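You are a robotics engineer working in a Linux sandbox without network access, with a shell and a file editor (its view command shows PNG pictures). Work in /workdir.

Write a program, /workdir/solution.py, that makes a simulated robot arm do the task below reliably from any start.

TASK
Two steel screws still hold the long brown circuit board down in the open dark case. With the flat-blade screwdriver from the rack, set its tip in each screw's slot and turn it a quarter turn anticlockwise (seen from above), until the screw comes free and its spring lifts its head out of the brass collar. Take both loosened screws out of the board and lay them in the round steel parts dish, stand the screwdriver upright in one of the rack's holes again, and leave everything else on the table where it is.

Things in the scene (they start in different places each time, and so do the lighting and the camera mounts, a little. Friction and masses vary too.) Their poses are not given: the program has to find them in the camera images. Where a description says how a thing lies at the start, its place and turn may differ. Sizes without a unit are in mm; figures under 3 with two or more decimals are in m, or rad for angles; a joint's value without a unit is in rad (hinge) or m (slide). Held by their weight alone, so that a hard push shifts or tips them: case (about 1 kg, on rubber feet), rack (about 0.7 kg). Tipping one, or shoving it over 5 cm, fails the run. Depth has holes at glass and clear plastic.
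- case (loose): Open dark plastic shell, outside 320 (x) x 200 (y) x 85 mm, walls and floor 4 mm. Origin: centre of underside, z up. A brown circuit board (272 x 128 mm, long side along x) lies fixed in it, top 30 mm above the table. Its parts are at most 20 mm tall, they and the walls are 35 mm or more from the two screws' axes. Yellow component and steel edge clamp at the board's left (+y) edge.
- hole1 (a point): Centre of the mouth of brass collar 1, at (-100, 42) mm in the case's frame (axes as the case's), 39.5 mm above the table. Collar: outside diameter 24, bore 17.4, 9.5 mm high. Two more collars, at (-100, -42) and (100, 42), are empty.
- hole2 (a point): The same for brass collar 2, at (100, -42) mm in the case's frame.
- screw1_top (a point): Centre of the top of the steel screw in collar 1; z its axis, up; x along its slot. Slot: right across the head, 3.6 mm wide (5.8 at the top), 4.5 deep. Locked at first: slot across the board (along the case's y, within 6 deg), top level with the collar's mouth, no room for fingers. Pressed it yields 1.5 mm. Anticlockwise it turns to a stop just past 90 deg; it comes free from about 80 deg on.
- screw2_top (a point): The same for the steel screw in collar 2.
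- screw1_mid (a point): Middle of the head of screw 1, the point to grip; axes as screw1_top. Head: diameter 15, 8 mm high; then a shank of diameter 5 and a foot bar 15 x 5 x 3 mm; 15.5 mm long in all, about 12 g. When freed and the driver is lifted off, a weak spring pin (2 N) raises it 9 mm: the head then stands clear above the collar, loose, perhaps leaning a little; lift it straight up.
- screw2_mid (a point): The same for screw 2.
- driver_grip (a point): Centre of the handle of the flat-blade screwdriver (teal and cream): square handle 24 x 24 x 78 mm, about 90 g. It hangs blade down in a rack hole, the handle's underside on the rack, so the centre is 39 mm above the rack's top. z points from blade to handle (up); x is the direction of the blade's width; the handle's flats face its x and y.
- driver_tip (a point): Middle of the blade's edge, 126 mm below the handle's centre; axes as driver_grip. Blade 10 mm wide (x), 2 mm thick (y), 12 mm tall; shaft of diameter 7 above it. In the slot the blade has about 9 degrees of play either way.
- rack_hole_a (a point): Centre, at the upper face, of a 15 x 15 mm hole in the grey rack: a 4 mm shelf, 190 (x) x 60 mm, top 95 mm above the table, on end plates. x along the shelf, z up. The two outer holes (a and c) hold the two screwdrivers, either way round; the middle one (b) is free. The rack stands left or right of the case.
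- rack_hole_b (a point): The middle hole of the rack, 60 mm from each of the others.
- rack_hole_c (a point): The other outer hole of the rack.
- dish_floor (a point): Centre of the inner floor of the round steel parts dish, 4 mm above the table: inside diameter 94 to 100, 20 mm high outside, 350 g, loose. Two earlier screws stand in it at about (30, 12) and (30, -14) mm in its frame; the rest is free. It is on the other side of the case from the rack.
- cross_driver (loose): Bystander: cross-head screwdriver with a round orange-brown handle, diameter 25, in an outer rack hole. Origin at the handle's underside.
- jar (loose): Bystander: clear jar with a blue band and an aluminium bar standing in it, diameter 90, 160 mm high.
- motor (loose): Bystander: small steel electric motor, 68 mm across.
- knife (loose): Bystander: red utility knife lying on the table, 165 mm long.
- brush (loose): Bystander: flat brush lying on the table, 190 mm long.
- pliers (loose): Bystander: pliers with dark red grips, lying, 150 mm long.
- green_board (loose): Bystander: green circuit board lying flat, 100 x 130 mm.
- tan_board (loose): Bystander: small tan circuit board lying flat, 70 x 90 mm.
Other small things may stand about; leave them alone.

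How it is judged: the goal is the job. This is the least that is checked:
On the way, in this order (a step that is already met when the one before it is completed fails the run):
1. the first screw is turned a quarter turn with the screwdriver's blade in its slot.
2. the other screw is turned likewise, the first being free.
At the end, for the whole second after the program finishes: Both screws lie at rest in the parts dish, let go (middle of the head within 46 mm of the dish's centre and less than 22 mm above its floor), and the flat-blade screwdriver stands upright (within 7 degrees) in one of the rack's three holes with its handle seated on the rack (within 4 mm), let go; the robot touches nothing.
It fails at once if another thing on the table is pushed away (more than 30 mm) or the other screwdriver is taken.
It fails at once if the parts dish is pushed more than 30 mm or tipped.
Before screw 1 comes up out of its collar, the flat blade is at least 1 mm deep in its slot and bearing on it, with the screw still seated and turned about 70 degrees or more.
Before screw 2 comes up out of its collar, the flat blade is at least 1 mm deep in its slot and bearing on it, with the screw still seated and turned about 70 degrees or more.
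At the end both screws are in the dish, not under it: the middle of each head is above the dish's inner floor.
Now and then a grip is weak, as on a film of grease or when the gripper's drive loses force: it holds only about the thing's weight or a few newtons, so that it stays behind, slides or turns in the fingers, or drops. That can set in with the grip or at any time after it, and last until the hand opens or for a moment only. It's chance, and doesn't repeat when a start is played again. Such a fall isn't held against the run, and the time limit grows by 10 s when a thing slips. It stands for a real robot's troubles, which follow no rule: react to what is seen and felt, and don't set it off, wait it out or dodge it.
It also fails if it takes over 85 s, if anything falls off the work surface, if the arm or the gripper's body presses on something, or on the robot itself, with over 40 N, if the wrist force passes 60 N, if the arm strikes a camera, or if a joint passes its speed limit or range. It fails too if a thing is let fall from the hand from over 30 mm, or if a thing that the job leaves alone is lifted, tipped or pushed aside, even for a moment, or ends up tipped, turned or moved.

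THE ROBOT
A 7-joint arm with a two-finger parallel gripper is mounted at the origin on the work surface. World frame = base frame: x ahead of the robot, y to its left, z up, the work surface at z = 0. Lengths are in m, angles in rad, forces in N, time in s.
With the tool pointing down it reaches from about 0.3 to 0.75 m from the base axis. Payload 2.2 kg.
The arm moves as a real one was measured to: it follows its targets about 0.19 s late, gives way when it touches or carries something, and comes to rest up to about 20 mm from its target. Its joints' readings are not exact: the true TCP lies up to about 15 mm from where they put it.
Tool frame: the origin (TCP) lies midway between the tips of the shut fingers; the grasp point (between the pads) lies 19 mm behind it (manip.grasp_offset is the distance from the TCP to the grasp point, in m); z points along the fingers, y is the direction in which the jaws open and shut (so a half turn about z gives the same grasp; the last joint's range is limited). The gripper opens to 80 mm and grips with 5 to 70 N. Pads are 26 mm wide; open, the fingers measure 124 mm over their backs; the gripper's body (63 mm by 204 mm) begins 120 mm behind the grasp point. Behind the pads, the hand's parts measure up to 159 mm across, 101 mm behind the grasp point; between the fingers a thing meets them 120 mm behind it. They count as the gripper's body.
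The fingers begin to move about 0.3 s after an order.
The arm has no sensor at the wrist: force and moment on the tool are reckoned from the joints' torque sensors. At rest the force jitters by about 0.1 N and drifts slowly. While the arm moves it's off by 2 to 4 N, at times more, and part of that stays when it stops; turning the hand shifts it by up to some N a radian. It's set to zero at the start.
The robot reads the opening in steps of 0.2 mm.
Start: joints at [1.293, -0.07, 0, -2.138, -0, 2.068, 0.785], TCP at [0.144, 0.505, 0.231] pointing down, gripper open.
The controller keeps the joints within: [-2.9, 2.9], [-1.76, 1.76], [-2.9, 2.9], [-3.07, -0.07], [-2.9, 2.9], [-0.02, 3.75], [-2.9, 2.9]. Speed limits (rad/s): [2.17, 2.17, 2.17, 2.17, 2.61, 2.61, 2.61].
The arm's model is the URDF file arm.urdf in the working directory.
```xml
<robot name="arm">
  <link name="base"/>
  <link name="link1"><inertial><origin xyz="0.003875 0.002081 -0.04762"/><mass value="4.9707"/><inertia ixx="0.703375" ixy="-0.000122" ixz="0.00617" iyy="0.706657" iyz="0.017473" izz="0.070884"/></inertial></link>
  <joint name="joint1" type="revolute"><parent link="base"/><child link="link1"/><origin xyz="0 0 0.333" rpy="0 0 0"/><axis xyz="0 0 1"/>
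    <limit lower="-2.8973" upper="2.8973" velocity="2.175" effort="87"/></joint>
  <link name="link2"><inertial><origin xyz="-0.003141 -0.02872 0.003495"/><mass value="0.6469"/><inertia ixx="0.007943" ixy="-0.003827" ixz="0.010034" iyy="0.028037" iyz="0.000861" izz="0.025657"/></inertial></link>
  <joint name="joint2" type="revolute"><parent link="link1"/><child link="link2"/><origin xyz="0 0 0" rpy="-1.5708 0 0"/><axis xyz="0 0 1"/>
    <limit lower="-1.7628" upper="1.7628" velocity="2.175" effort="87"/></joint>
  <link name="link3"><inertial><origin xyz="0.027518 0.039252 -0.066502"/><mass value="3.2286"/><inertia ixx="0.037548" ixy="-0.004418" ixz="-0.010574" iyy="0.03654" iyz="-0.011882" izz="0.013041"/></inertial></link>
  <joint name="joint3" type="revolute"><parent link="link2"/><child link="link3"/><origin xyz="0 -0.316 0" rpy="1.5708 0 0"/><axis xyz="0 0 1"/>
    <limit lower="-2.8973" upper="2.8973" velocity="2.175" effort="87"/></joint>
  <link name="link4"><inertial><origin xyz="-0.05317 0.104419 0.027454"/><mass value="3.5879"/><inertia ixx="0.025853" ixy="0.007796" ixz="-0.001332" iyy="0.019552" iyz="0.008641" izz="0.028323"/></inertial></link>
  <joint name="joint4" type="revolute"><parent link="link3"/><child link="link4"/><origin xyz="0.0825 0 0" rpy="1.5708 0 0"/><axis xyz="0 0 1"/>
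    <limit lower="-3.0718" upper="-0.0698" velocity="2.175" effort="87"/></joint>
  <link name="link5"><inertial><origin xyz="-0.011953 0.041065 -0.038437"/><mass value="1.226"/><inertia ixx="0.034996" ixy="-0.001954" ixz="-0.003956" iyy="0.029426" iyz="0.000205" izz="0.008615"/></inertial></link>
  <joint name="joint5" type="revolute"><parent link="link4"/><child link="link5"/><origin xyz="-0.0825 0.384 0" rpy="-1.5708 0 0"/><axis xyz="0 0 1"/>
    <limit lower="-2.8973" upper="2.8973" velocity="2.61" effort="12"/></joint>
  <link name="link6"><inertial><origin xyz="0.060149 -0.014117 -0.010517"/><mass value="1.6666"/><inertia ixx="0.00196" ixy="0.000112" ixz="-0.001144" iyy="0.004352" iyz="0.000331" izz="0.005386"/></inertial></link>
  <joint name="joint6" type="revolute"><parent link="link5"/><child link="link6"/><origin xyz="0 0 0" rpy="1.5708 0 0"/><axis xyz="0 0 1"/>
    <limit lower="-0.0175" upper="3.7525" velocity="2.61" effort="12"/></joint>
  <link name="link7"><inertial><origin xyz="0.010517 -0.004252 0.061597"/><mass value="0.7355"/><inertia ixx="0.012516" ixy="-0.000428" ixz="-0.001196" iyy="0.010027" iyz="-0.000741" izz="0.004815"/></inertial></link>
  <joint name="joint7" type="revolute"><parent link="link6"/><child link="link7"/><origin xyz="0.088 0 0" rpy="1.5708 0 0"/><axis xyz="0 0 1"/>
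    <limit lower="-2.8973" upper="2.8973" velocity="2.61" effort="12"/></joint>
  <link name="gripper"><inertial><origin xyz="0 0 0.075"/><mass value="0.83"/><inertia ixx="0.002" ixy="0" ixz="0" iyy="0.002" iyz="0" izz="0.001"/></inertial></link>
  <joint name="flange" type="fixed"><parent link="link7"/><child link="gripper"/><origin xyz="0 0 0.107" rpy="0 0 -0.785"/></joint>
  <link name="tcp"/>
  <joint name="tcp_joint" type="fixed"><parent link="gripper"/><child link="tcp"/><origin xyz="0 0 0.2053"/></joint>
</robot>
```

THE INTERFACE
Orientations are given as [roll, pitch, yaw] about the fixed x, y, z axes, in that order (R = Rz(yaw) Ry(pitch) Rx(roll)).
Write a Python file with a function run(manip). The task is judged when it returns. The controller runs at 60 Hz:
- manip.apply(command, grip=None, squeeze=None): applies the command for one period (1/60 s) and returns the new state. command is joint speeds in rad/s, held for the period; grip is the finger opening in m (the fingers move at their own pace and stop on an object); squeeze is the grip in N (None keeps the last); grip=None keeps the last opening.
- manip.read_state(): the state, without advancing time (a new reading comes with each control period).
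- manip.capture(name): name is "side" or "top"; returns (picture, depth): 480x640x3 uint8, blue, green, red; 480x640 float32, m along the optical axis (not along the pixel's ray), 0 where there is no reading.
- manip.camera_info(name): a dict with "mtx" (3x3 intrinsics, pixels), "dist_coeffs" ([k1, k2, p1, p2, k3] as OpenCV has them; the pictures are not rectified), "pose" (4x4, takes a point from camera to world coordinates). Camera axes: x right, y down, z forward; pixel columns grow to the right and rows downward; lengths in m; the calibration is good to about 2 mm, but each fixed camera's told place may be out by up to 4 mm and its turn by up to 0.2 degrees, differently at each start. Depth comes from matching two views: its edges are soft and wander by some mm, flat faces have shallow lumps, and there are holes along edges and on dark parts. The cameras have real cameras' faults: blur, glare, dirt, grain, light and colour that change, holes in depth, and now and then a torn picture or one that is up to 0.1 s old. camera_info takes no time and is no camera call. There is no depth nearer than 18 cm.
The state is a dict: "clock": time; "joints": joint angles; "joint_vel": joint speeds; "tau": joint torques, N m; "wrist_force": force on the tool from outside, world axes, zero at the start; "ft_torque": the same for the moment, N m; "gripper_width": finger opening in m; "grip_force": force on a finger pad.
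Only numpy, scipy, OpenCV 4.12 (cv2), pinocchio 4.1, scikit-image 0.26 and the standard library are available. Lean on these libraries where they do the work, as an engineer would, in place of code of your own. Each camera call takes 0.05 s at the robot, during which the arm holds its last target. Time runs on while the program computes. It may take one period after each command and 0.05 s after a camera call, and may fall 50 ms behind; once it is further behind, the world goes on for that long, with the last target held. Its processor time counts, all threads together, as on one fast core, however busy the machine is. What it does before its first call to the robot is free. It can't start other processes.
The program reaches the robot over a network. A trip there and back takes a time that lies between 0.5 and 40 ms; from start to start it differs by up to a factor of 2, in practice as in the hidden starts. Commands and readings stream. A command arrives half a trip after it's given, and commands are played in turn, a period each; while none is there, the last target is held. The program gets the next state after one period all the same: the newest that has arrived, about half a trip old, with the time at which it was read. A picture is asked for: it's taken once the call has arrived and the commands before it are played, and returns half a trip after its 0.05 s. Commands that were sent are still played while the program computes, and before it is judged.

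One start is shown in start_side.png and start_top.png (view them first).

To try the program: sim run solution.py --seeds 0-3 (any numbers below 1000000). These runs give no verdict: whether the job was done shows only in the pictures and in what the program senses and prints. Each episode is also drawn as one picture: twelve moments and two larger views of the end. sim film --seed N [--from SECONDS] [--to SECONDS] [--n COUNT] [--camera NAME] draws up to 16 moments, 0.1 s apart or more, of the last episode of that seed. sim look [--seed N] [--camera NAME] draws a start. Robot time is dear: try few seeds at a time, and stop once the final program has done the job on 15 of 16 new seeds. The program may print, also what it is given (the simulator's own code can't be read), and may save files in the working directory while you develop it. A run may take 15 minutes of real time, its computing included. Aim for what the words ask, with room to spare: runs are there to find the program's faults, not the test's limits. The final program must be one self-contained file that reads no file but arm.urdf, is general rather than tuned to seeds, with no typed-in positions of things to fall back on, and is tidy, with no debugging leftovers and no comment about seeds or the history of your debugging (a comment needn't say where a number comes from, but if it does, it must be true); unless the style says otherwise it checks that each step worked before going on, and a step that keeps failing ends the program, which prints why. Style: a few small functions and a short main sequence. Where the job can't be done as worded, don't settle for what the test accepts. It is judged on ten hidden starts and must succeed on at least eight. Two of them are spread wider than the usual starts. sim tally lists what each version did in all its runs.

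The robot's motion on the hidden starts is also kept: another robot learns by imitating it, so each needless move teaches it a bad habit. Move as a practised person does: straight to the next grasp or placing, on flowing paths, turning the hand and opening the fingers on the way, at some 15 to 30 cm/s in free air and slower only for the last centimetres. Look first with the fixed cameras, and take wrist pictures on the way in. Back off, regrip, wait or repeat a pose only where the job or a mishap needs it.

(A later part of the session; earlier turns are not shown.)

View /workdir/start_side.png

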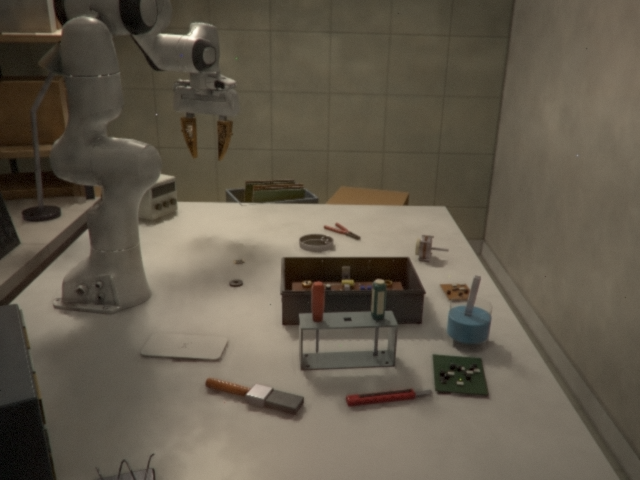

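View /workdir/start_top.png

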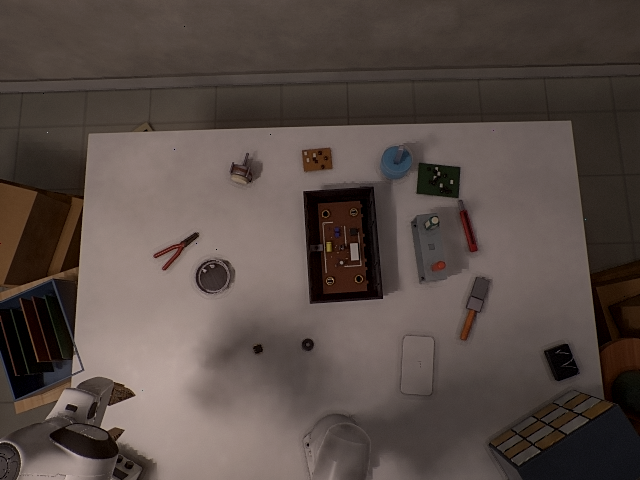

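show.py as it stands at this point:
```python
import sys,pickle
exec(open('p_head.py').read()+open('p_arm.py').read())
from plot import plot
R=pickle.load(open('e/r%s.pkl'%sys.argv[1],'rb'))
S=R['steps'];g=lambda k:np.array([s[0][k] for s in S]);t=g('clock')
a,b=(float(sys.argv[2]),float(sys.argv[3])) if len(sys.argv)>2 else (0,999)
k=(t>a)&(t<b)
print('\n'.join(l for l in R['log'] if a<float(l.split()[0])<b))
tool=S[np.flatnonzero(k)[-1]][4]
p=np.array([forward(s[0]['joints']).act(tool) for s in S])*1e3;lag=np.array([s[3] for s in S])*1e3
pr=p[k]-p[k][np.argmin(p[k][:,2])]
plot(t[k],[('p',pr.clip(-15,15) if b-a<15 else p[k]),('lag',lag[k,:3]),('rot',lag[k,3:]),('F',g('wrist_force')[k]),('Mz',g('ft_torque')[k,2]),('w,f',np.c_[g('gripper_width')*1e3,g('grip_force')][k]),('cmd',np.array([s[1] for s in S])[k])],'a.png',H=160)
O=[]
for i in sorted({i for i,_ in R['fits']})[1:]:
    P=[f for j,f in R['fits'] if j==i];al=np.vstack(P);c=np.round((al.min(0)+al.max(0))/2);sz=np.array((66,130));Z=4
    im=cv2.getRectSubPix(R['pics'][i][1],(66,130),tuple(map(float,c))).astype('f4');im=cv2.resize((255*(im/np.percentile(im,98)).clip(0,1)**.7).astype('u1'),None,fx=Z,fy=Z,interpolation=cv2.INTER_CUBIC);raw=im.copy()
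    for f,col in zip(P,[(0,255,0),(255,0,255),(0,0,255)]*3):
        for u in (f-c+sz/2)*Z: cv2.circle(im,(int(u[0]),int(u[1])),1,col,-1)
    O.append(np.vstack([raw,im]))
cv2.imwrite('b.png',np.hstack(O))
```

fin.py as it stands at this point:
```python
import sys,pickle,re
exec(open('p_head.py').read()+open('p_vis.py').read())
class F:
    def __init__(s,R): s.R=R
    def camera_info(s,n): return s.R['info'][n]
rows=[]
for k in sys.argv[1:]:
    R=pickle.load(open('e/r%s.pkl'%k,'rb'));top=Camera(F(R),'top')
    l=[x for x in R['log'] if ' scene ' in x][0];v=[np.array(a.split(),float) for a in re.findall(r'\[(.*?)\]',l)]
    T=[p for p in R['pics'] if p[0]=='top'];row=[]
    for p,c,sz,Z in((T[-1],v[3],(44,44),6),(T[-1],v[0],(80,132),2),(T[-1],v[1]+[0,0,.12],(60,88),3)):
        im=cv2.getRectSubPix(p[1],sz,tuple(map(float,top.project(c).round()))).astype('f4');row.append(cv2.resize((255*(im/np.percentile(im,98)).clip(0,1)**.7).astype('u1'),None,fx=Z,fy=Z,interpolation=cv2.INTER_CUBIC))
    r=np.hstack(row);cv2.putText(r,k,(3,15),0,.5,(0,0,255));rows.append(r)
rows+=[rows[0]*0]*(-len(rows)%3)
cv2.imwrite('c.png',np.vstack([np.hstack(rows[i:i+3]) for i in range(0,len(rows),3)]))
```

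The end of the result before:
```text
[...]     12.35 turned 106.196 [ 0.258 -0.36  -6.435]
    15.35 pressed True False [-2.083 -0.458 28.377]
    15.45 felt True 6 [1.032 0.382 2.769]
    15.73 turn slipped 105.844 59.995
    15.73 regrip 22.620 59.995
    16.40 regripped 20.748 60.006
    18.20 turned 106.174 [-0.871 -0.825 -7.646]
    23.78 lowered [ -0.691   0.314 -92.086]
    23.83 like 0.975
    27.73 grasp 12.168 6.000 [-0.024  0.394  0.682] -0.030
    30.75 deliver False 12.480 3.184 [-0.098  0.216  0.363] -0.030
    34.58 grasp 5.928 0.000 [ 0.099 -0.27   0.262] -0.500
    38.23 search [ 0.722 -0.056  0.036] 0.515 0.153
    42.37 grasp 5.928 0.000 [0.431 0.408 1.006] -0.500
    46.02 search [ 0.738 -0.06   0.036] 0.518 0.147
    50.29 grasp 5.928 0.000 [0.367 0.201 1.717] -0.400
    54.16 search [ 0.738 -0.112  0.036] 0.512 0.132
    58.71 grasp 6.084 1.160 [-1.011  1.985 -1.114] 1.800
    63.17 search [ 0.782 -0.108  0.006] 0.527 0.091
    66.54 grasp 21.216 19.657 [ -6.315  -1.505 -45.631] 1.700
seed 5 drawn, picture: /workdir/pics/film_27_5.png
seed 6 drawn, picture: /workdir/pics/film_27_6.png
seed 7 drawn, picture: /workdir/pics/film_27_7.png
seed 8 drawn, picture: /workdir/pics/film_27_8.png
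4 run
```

```bash
cd /workdir; python fin.py 3632236 3559183 3457879 3593997; python show.py 3593997 11 20
```

View /workdir/c.png

View /workdir/a.png

View /workdir/b.png

```text
12.35 turned 106.196 [ 0.258 -0.36  -6.435]
12.35 upd [-0.258  0.36 ] [2.347 1.733] 0.054
14.88 see [0.    0.125] 6.173
14.88 upd [0.    0.125] [0.474 1.303] 0.009
14.88 see [ 1.125 -0.25 ] 7.193
14.88 upd [ 1.125 -0.25 ] [0.544 5.018] 4.272
14.88 see [-0.5  -0.25] 6.101
14.88 upd [-0.5  -0.25] [0.582 5.017] 0.740
14.88 x [  4.764   5.455   4.893  -2.447   3.907  -0.644  -0.012  -0.139  -2.457  -0.14    0.558  -1.799  -0.626  -0.881   0.261   0.135   0.668   0.004 -10.526 -13.464]
15.35 pressed True False [-2.083 -0.458 28.377]
15.45 felt True 6 [1.032 0.382 2.769]
15.65 upd [ -0.346  -1.253 -23.951] [ 1.45   2.25  10.039] 6.100
15.73 turn slipped 105.844 59.995
15.73 regrip 22.620 59.995
16.40 regripped 20.748 60.006
16.40 upd [ -3.721  -0.896 -23.574] [ 7.327  1.999 14.239] 3.113
18.20 turned 106.174 [-0.871 -0.825 -7.646]
18.20 upd [0.871 0.825] [2.399 2.028] 0.406
Traceback (most recent call last):
  File "/workdir/fin.py", line 8, in <module>
    R=pickle.load(open('e/r%s.pkl'%k,'rb'));top=Camera(F(R),'top')
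                                                ~~~~~~^^^^^^^^^^^^
  File "<string>", line 50, in __init__
  File "<string>", line 55, in look
  File "<string>", line 55, in <genexpr>
AttributeError: 'F' object has no attribute 'capture'
```

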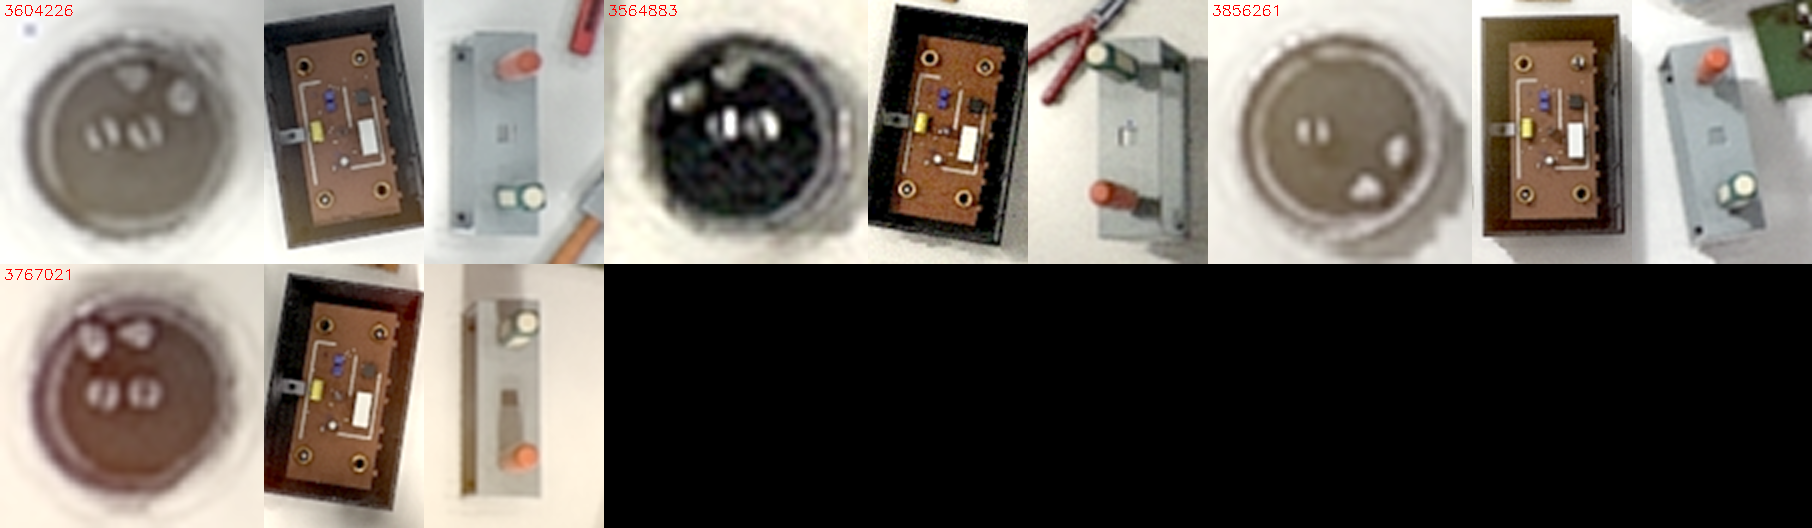

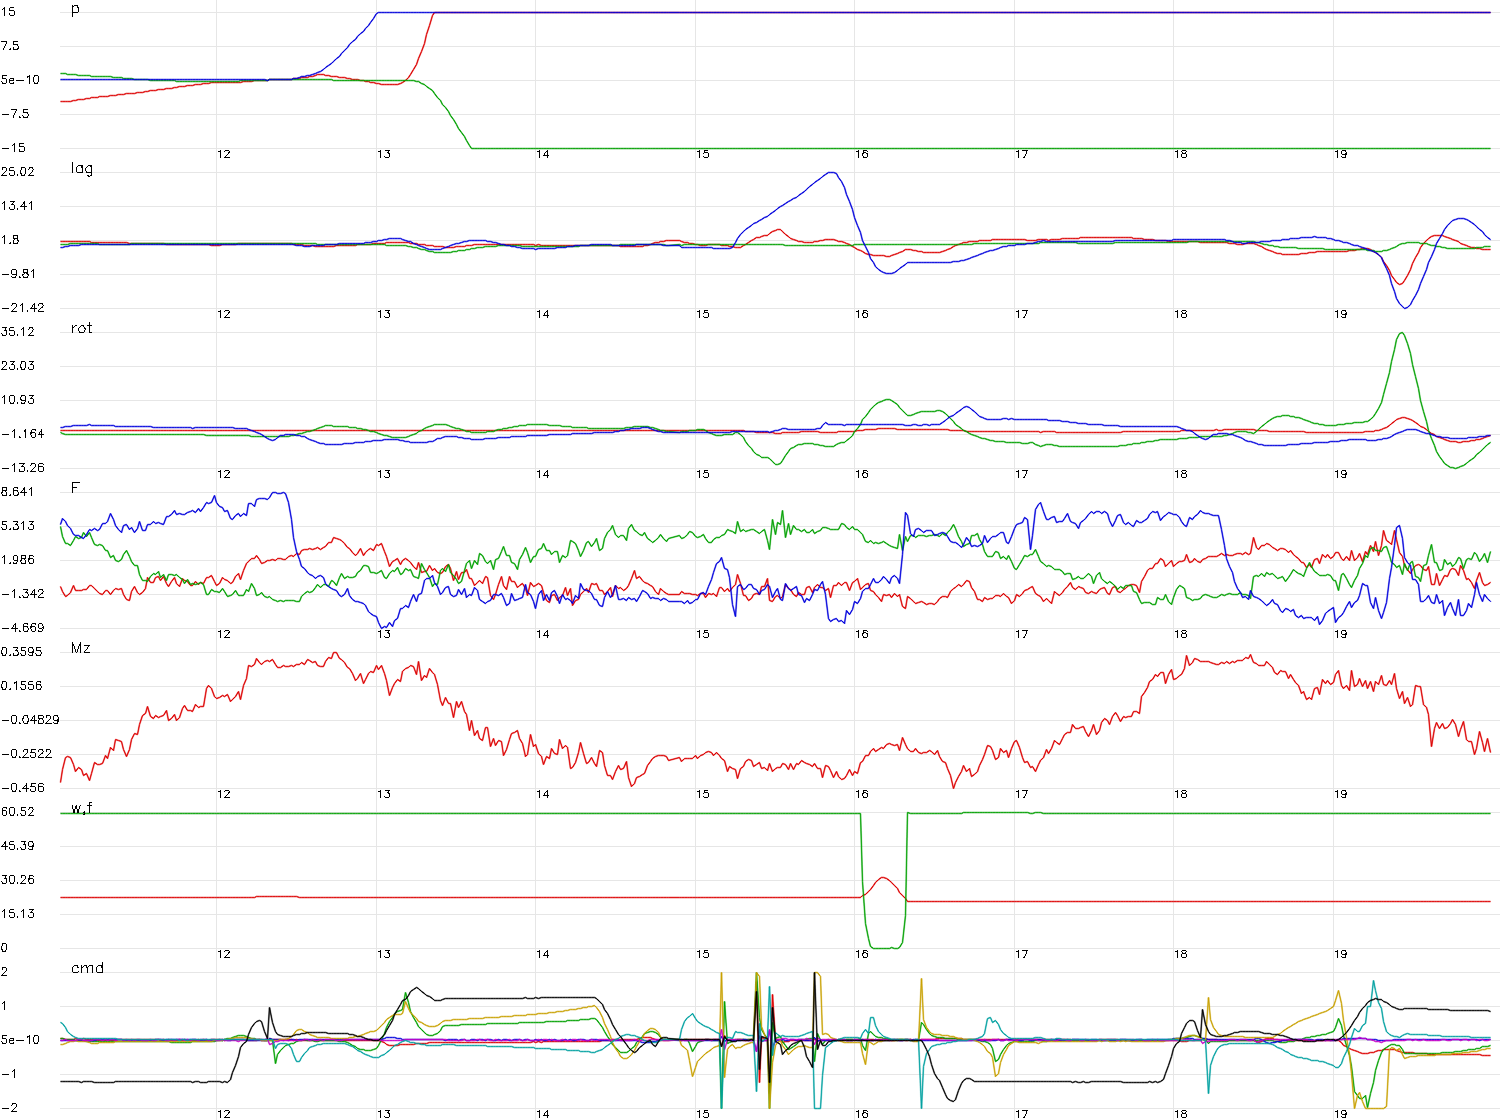

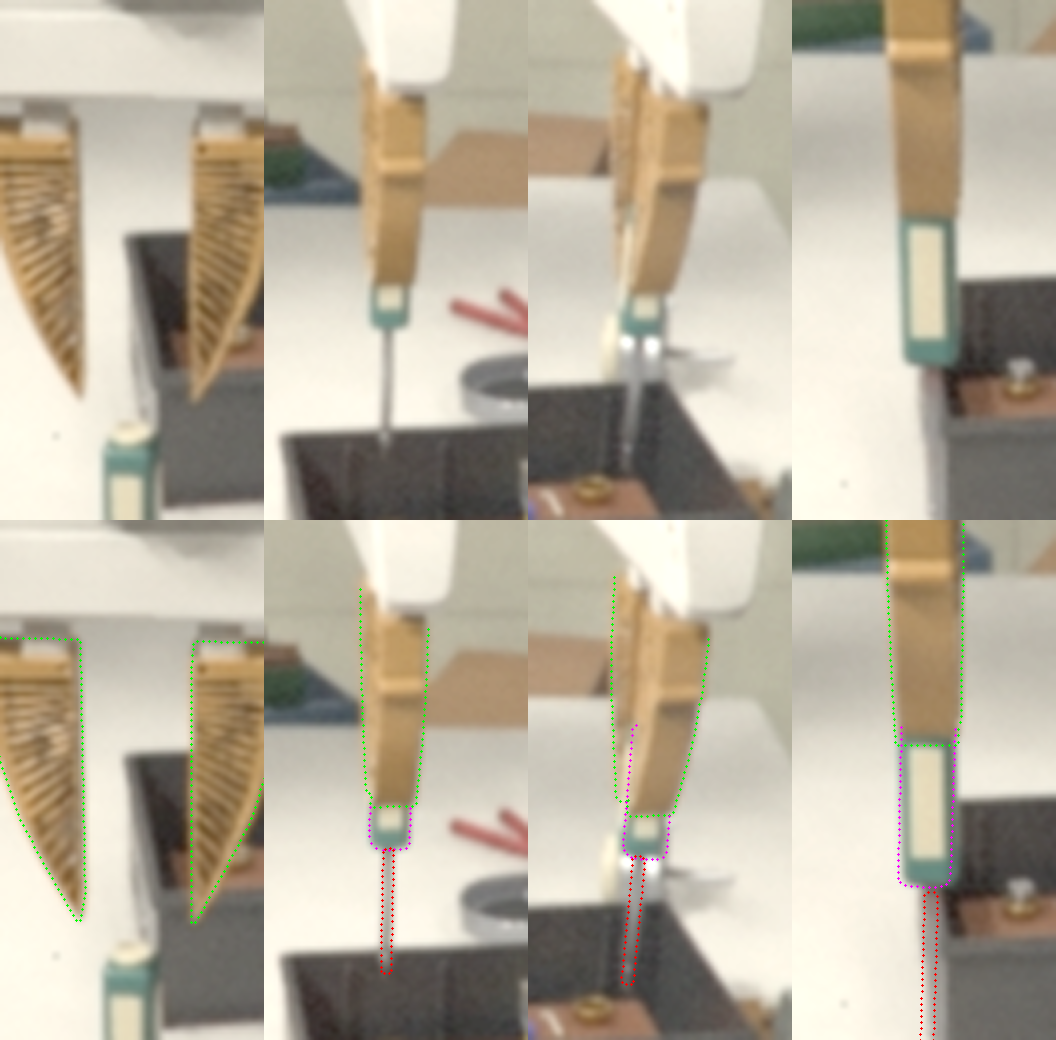

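```bash
cd /workdir; sed -i "s/    def camera_info(s,n): return s.R\['info'\]\[n\]/&\n    def capture(s,n): return s.R['pics'][0][1:3]/" fin.py; python fin.py 3632236 3559183 3457879 3593997
cat > ch.py <<'E'
import sys,pickle,re
exec(open('p_head.py').read()+open('p_vis.py').read())
def LOG(*a): pass
class F:
    def __init__(s,R): s.R=R;s.T=[p for p in R['pics'] if p[0]=='top'];s.i=-1
    def camera_info(s,n): return s.R['info'][n]
    def capture(s,n): s.i+=1;p=s.T[s.i];return p[1],(s.T[0][2] if p[2] is None else p[2]).astype('f4')
O=[]
for k in sys.argv[1:]:
    f=F(pickle.load(open('e/r%s.pkl'%k,'rb')));top=Camera(f,'top');S=Scene(top);c=tuple(top.project(S.case).round())
    def cr(im): return cv2.resize(cv2.getRectSubPix(np.float32(im),(130,140),c),None,fx=3,fy=3,interpolation=cv2.INTER_CUBIC)
    def n(im): return (255*(im/np.percentile(im,95)).clip(0,1)**.7).astype('u1')
    O.append(np.vstack([n(cr(top.image))]*2))
    for _ in range(min(2,len(f.T)//3-1)):
        top.look(True);ch=small_changes(top);O.append(np.vstack([n(cr(top.image)),cv2.applyColorMap((cr(ch)/.5*255).clip(0,255).astype('u1'),cv2.COLORMAP_TURBO)]))
O+=[O[0]*0]*(-len(O)%3)
cv2.imwrite('b.png',np.vstack([np.hstack(O[i:i+3]) for i in range(0,len(O),3)]))
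E
python ch.py 3559183 3593997; python show.py 3559183 32 47 >/dev/null; python ch.py 3559183 3593997
```

View /workdir/c.png

View /workdir/b.png

View /workdir/a.png

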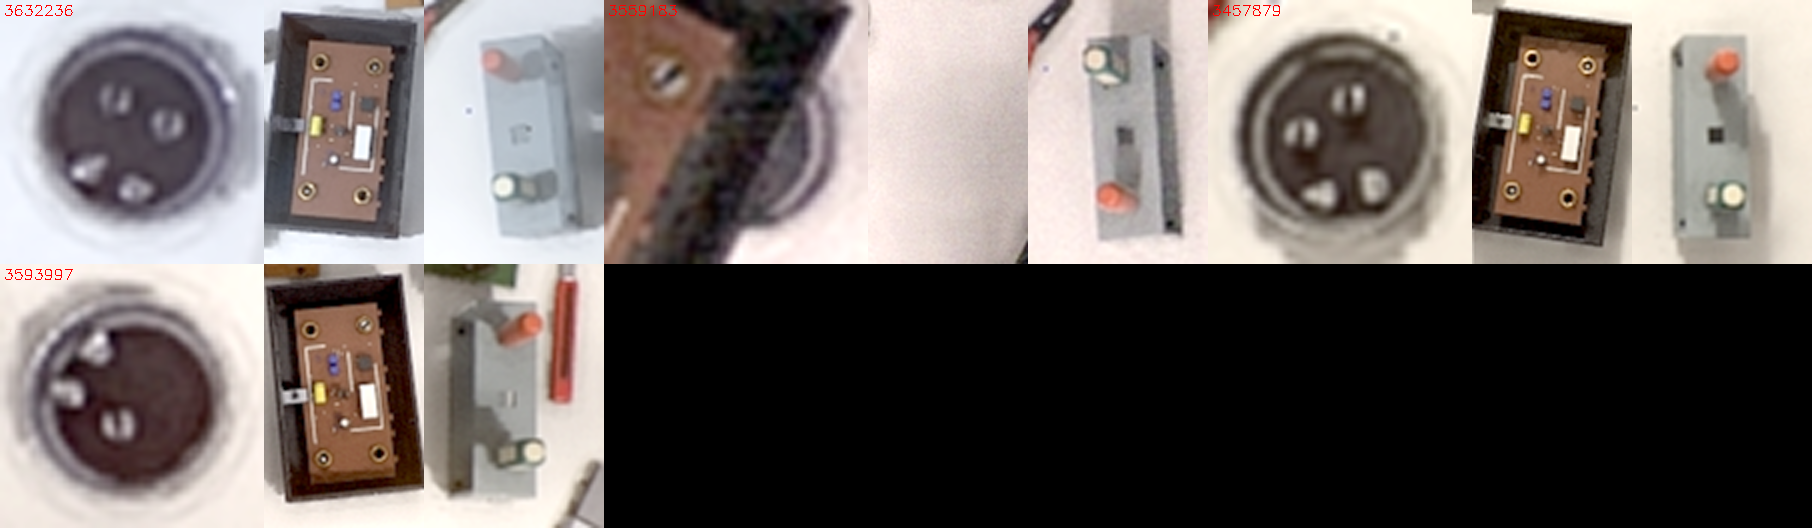

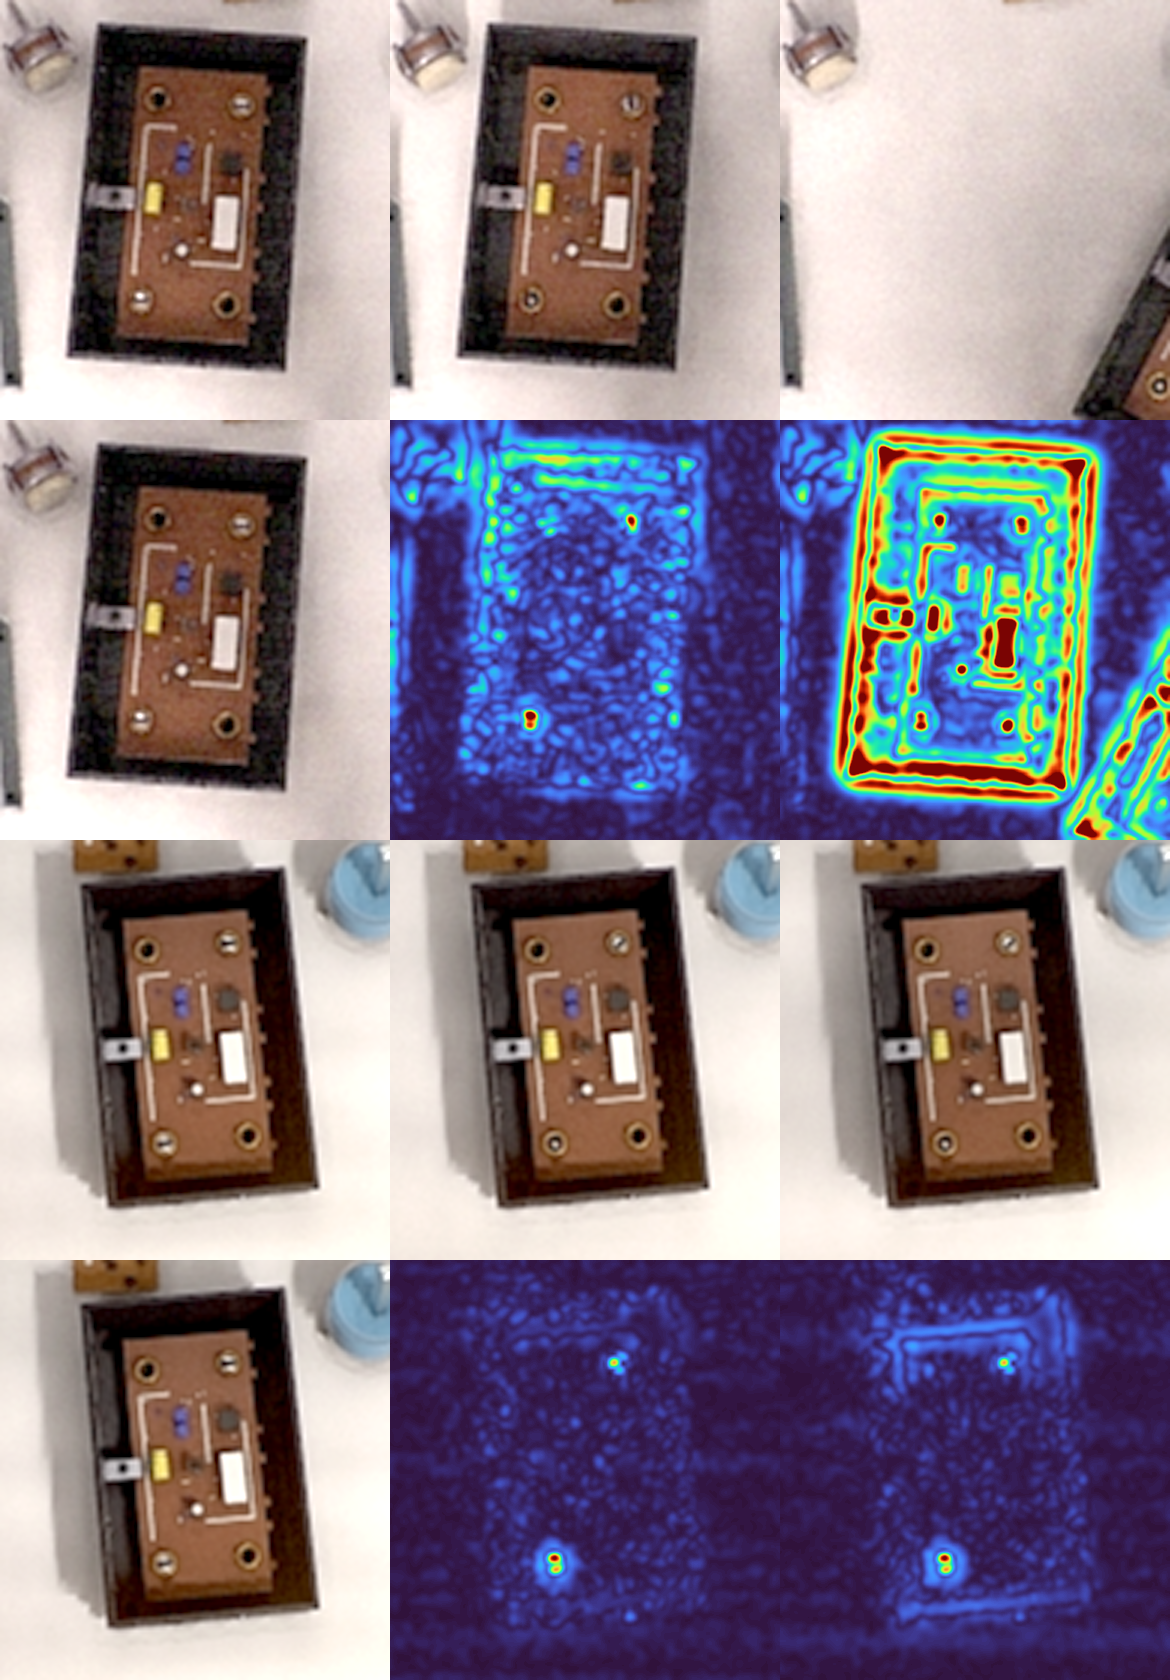

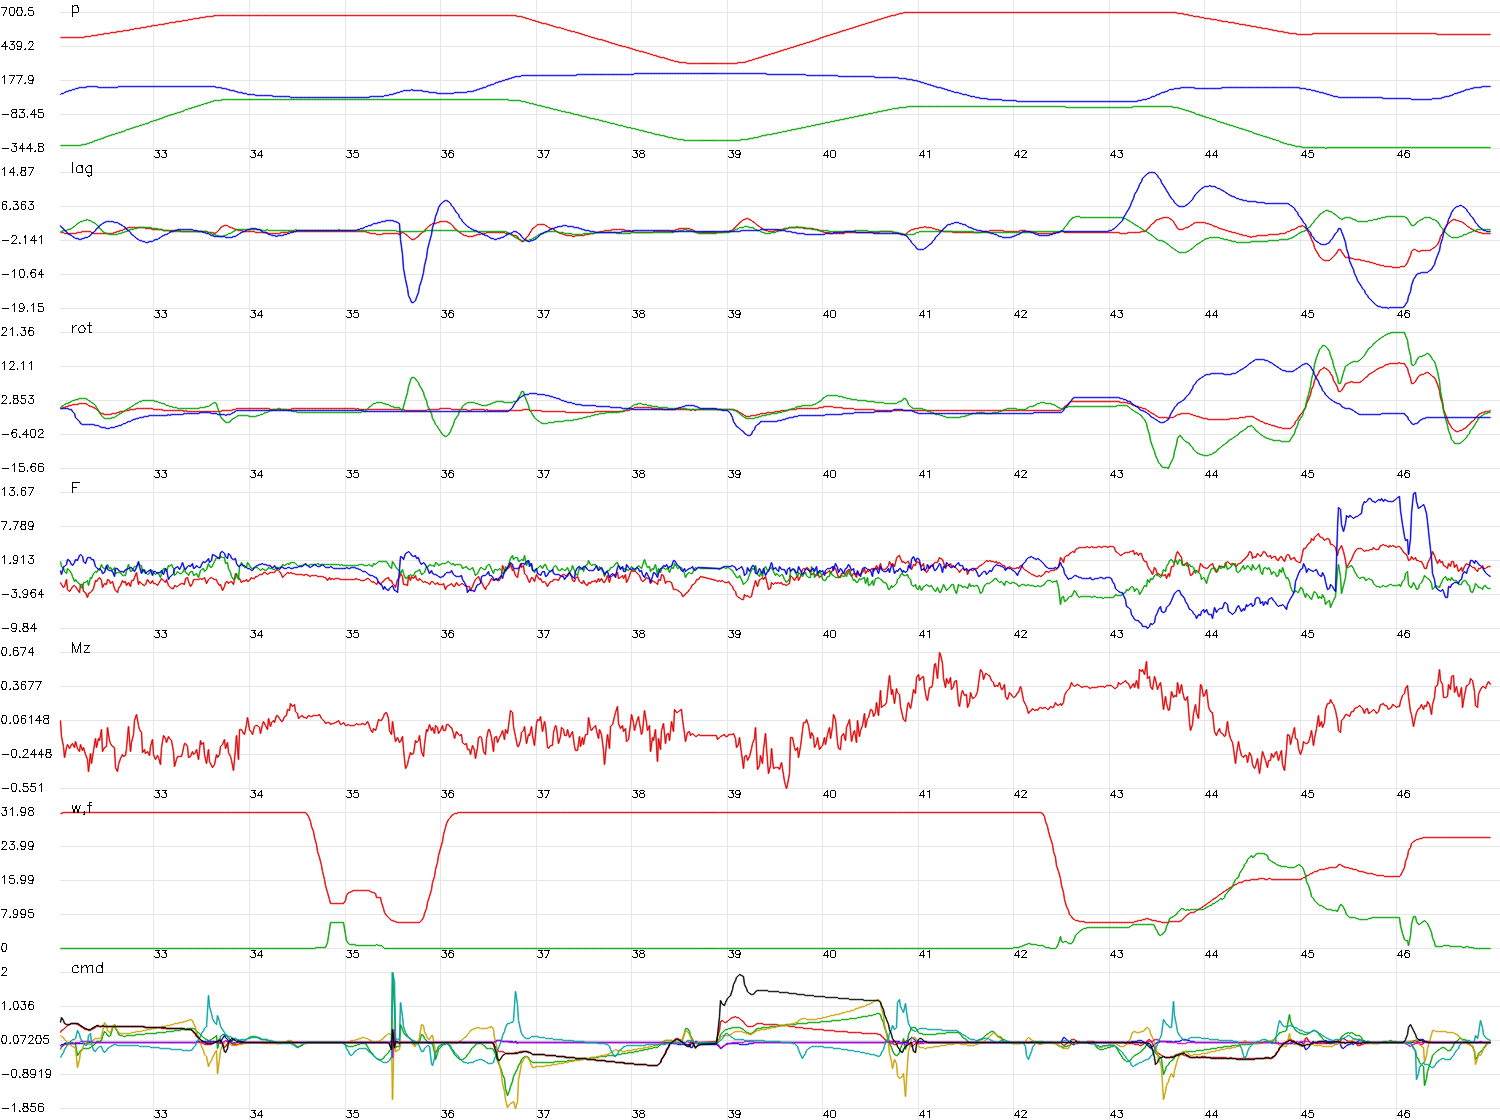

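```bash
cd /workdir; python show.py 3559183 4 15 >/dev/null; cat > occ.py <<'E'
import sys,pickle,re,glob
exec(open('p_head.py').read()+open('p_vis.py').read()+open('p_arm.py').read())
np.set_printoptions(precision=2,suppress=True,linewidth=200)
def LOG(*a): pass
class F:
    def __init__(s,R): s.R=R;s.T=[p for p in R['pics'] if p[0]=='top'];s.i=-1
    def camera_info(s,n): return s.R['info'][n]
    def capture(s,n): s.i+=1;p=s.T[s.i];return p[1],(s.T[0][2] if p[2] is None else p[2]).astype('f4')
for f in sorted(glob.glob('e/r*.pkl')):
    R=pickle.load(open(f,'rb'));m=F(R);top=Camera(m,'top');S=Scene(top);print(f)
    for p in m.T[2:]:
        top.image=np.float32(p[1]);o=[]
        for c in S.on_case(COLLARS):
            a=top.colours(c+disc(.0052,.002)).mean(0);b=np.median(top.colours(c+disc(.018,-.009)),0);r=top.colours(c+disc(.0105)).mean(0)
            o+=[a[0]/b[0],a[1]/b[1]]
        print('  %.1f'%p[3]['clock'],np.array(o[::2]),np.array(o[1::2]))
E
python occ.py
```

View /workdir/a.png

```text
e/r3457879.pkl
  0.1 [ 3.71  2.68 -0.35 -0.41] [ 2.13  2.01 -0.21 -0.29]
  42.6 [-0.05 -0.36 -0.23 -0.32] [ 0.03 -0.15 -0.08 -0.23]
  42.7 [-0.05 -0.37 -0.23 -0.31] [ 0.04 -0.15 -0.09 -0.22]
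  42.7 [-0.06 -0.35 -0.25 -0.3 ] [ 0.03 -0.14 -0.11 -0.23]
e/r3559183.pkl
  0.1 [ 4.7  11.37 -0.08  0.08] [3.06 4.28 0.04 0.26]
  38.8 [ 0.23  3.55 -0.12  0.06] [ 0.2   2.42 -0.04  0.13]
  38.8 [ 0.2   2.84 -0.14  0.07] [0.24 2.15 0.01 0.16]
  38.9 [ 0.21  4.45 -0.17 -0.01] [ 0.17  2.44 -0.02  0.11]
  54.4 [1.01 1.04 1.04 1.03] [1.01 1.04 1.04 1.02]
  54.4 [0.99 0.99 1.02 1.01] [0.98 1.01 1.01 1.01]
  54.5 [0.99 1.01 1.02 1.01] [1.01 1.   1.02 1.  ]
e/r3564883.pkl
  0.1 [ 3.47  5.2  -0.04 -2.23] [ 1.66  2.12  0.17 -0.38]
  3.0 [ 93.48   6.67  -0.79 -14.12] [ 3.64  2.24 -0.29 -0.44]
  22.7 [19.75  3.93 -0.33 -1.04] [ 4.83  2.07 -0.17 -0.38]
  40.4 [ -0.47  -0.61  -0.21 -19.96] [-0.12 -0.07  0.07 -0.66]
e/r3585895.pkl
  0.1 [ 1.75  1.56 -0.16  0.9 ] [1.58 1.45 0.04 0.91]
  38.7 [-0.03  0.12 -0.26  0.92] [ 0.1   0.25 -0.07  0.92]
e/r3593997.pkl
  0.1 [ 4.47  4.29 -0.17 -0.26] [ 2.58  2.86 -0.08 -0.12]
  38.1 [-0.12  3.15 -0.19 -0.2 ] [-0.01  2.2  -0.11 -0.07]
  38.2 [-0.1   3.29 -0.19 -0.23] [ 0.   2.3 -0.1 -0.1]
  38.2 [-0.05  3.28 -0.17 -0.21] [ 0.05  2.23 -0.05 -0.07]
  45.9 [-0.09  2.63 -0.18 -0.14] [ 0.01  2.03 -0.09 -0.02]
  46.0 [-0.05  2.81 -0.17 -0.2 ] [ 0.05  2.13 -0.07 -0.05]
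  46.0 [-0.15  3.34 -0.23 -0.23] [-0.06  2.25 -0.13 -0.12]
  54.1 [ 0.07  1.61 -0.15  0.  ] [ 0.1   1.25 -0.01  0.13]
  54.1 [ 0.1   2.81 -0.23 -0.18] [ 0.1   1.59 -0.06  0.02]
  54.2 [ 0.06  1.67 -0.14  0.01] [ 0.09  1.27 -0.    0.13]
  63.1 [-0.04  2.45 -0.16  0.07] [ 0.11  1.93 -0.08  0.16]
  63.1 [ 0.09  2.23 -0.14  0.08] [0.22 1.79 0.   0.18]
  63.2 [-0.02  2.47 -0.18  0.06] [ 0.11  1.9  -0.1   0.13]
e/r3604226.pkl
  0.1 [ 1.77  1.52 -0.02 -0.04] [1.63 1.33 0.07 0.07]
  4.5 [ 1.73  1.54 -0.08 -0.1 ] [1.47 1.31 0.05 0.04]
  24.1 [ 1.89  1.62 -0.06 -0.05] [1.58 1.32 0.1  0.09]
  42.4 [ 0.12  0.32 -0.06 -0.14] [ 0.25  0.36  0.11 -0.07]
e/r3632236.pkl
  0.1 [ 1.3   1.45  0.03 -0.11] [1.24 1.28 0.14 0.05]
  42.9 [ 0.12  0.29  0.08 -0.07] [0.23 0.36 0.2  0.1 ]
  43.0 [ 0.08  0.27  0.04 -0.1 ] [0.21 0.32 0.16 0.08]
  43.0 [ 0.1   0.28  0.06 -0.08] [0.22 0.33 0.17 0.09]
e/r3767021.pkl
  0.1 [ 3.79  2.58 -0.47 -0.17] [ 1.6   1.72 -0.19 -0.03]
  4.6 [   9.28   11.47 -127.7    -0.23] [ 2.15  2.4  -0.34 -0.08]
  23.9 [ 5.14 10.81 -0.58 -0.28] [ 2.3   1.87 -0.19 -0.1 ]
  42.2 [ 0.41  0.44 -0.34 -0.16] [ 0.36  0.32 -0.13 -0.05]
e/r3856261.pkl
  0.1 [ 1.98  1.9  -0.18 -0.17] [ 1.43  1.45 -0.08  0.12]
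  4.4 [ 1.83  2.04 -0.06 -0.21] [1.44 1.42 0.03 0.1 ]
  23.0 [ 2.05  1.93 -0.05 -0.15] [1.52 1.39 0.06 0.14]
  40.3 [-0.18  2.86 -0.2  -0.22] [-0.02  1.71 -0.07  0.05]
```

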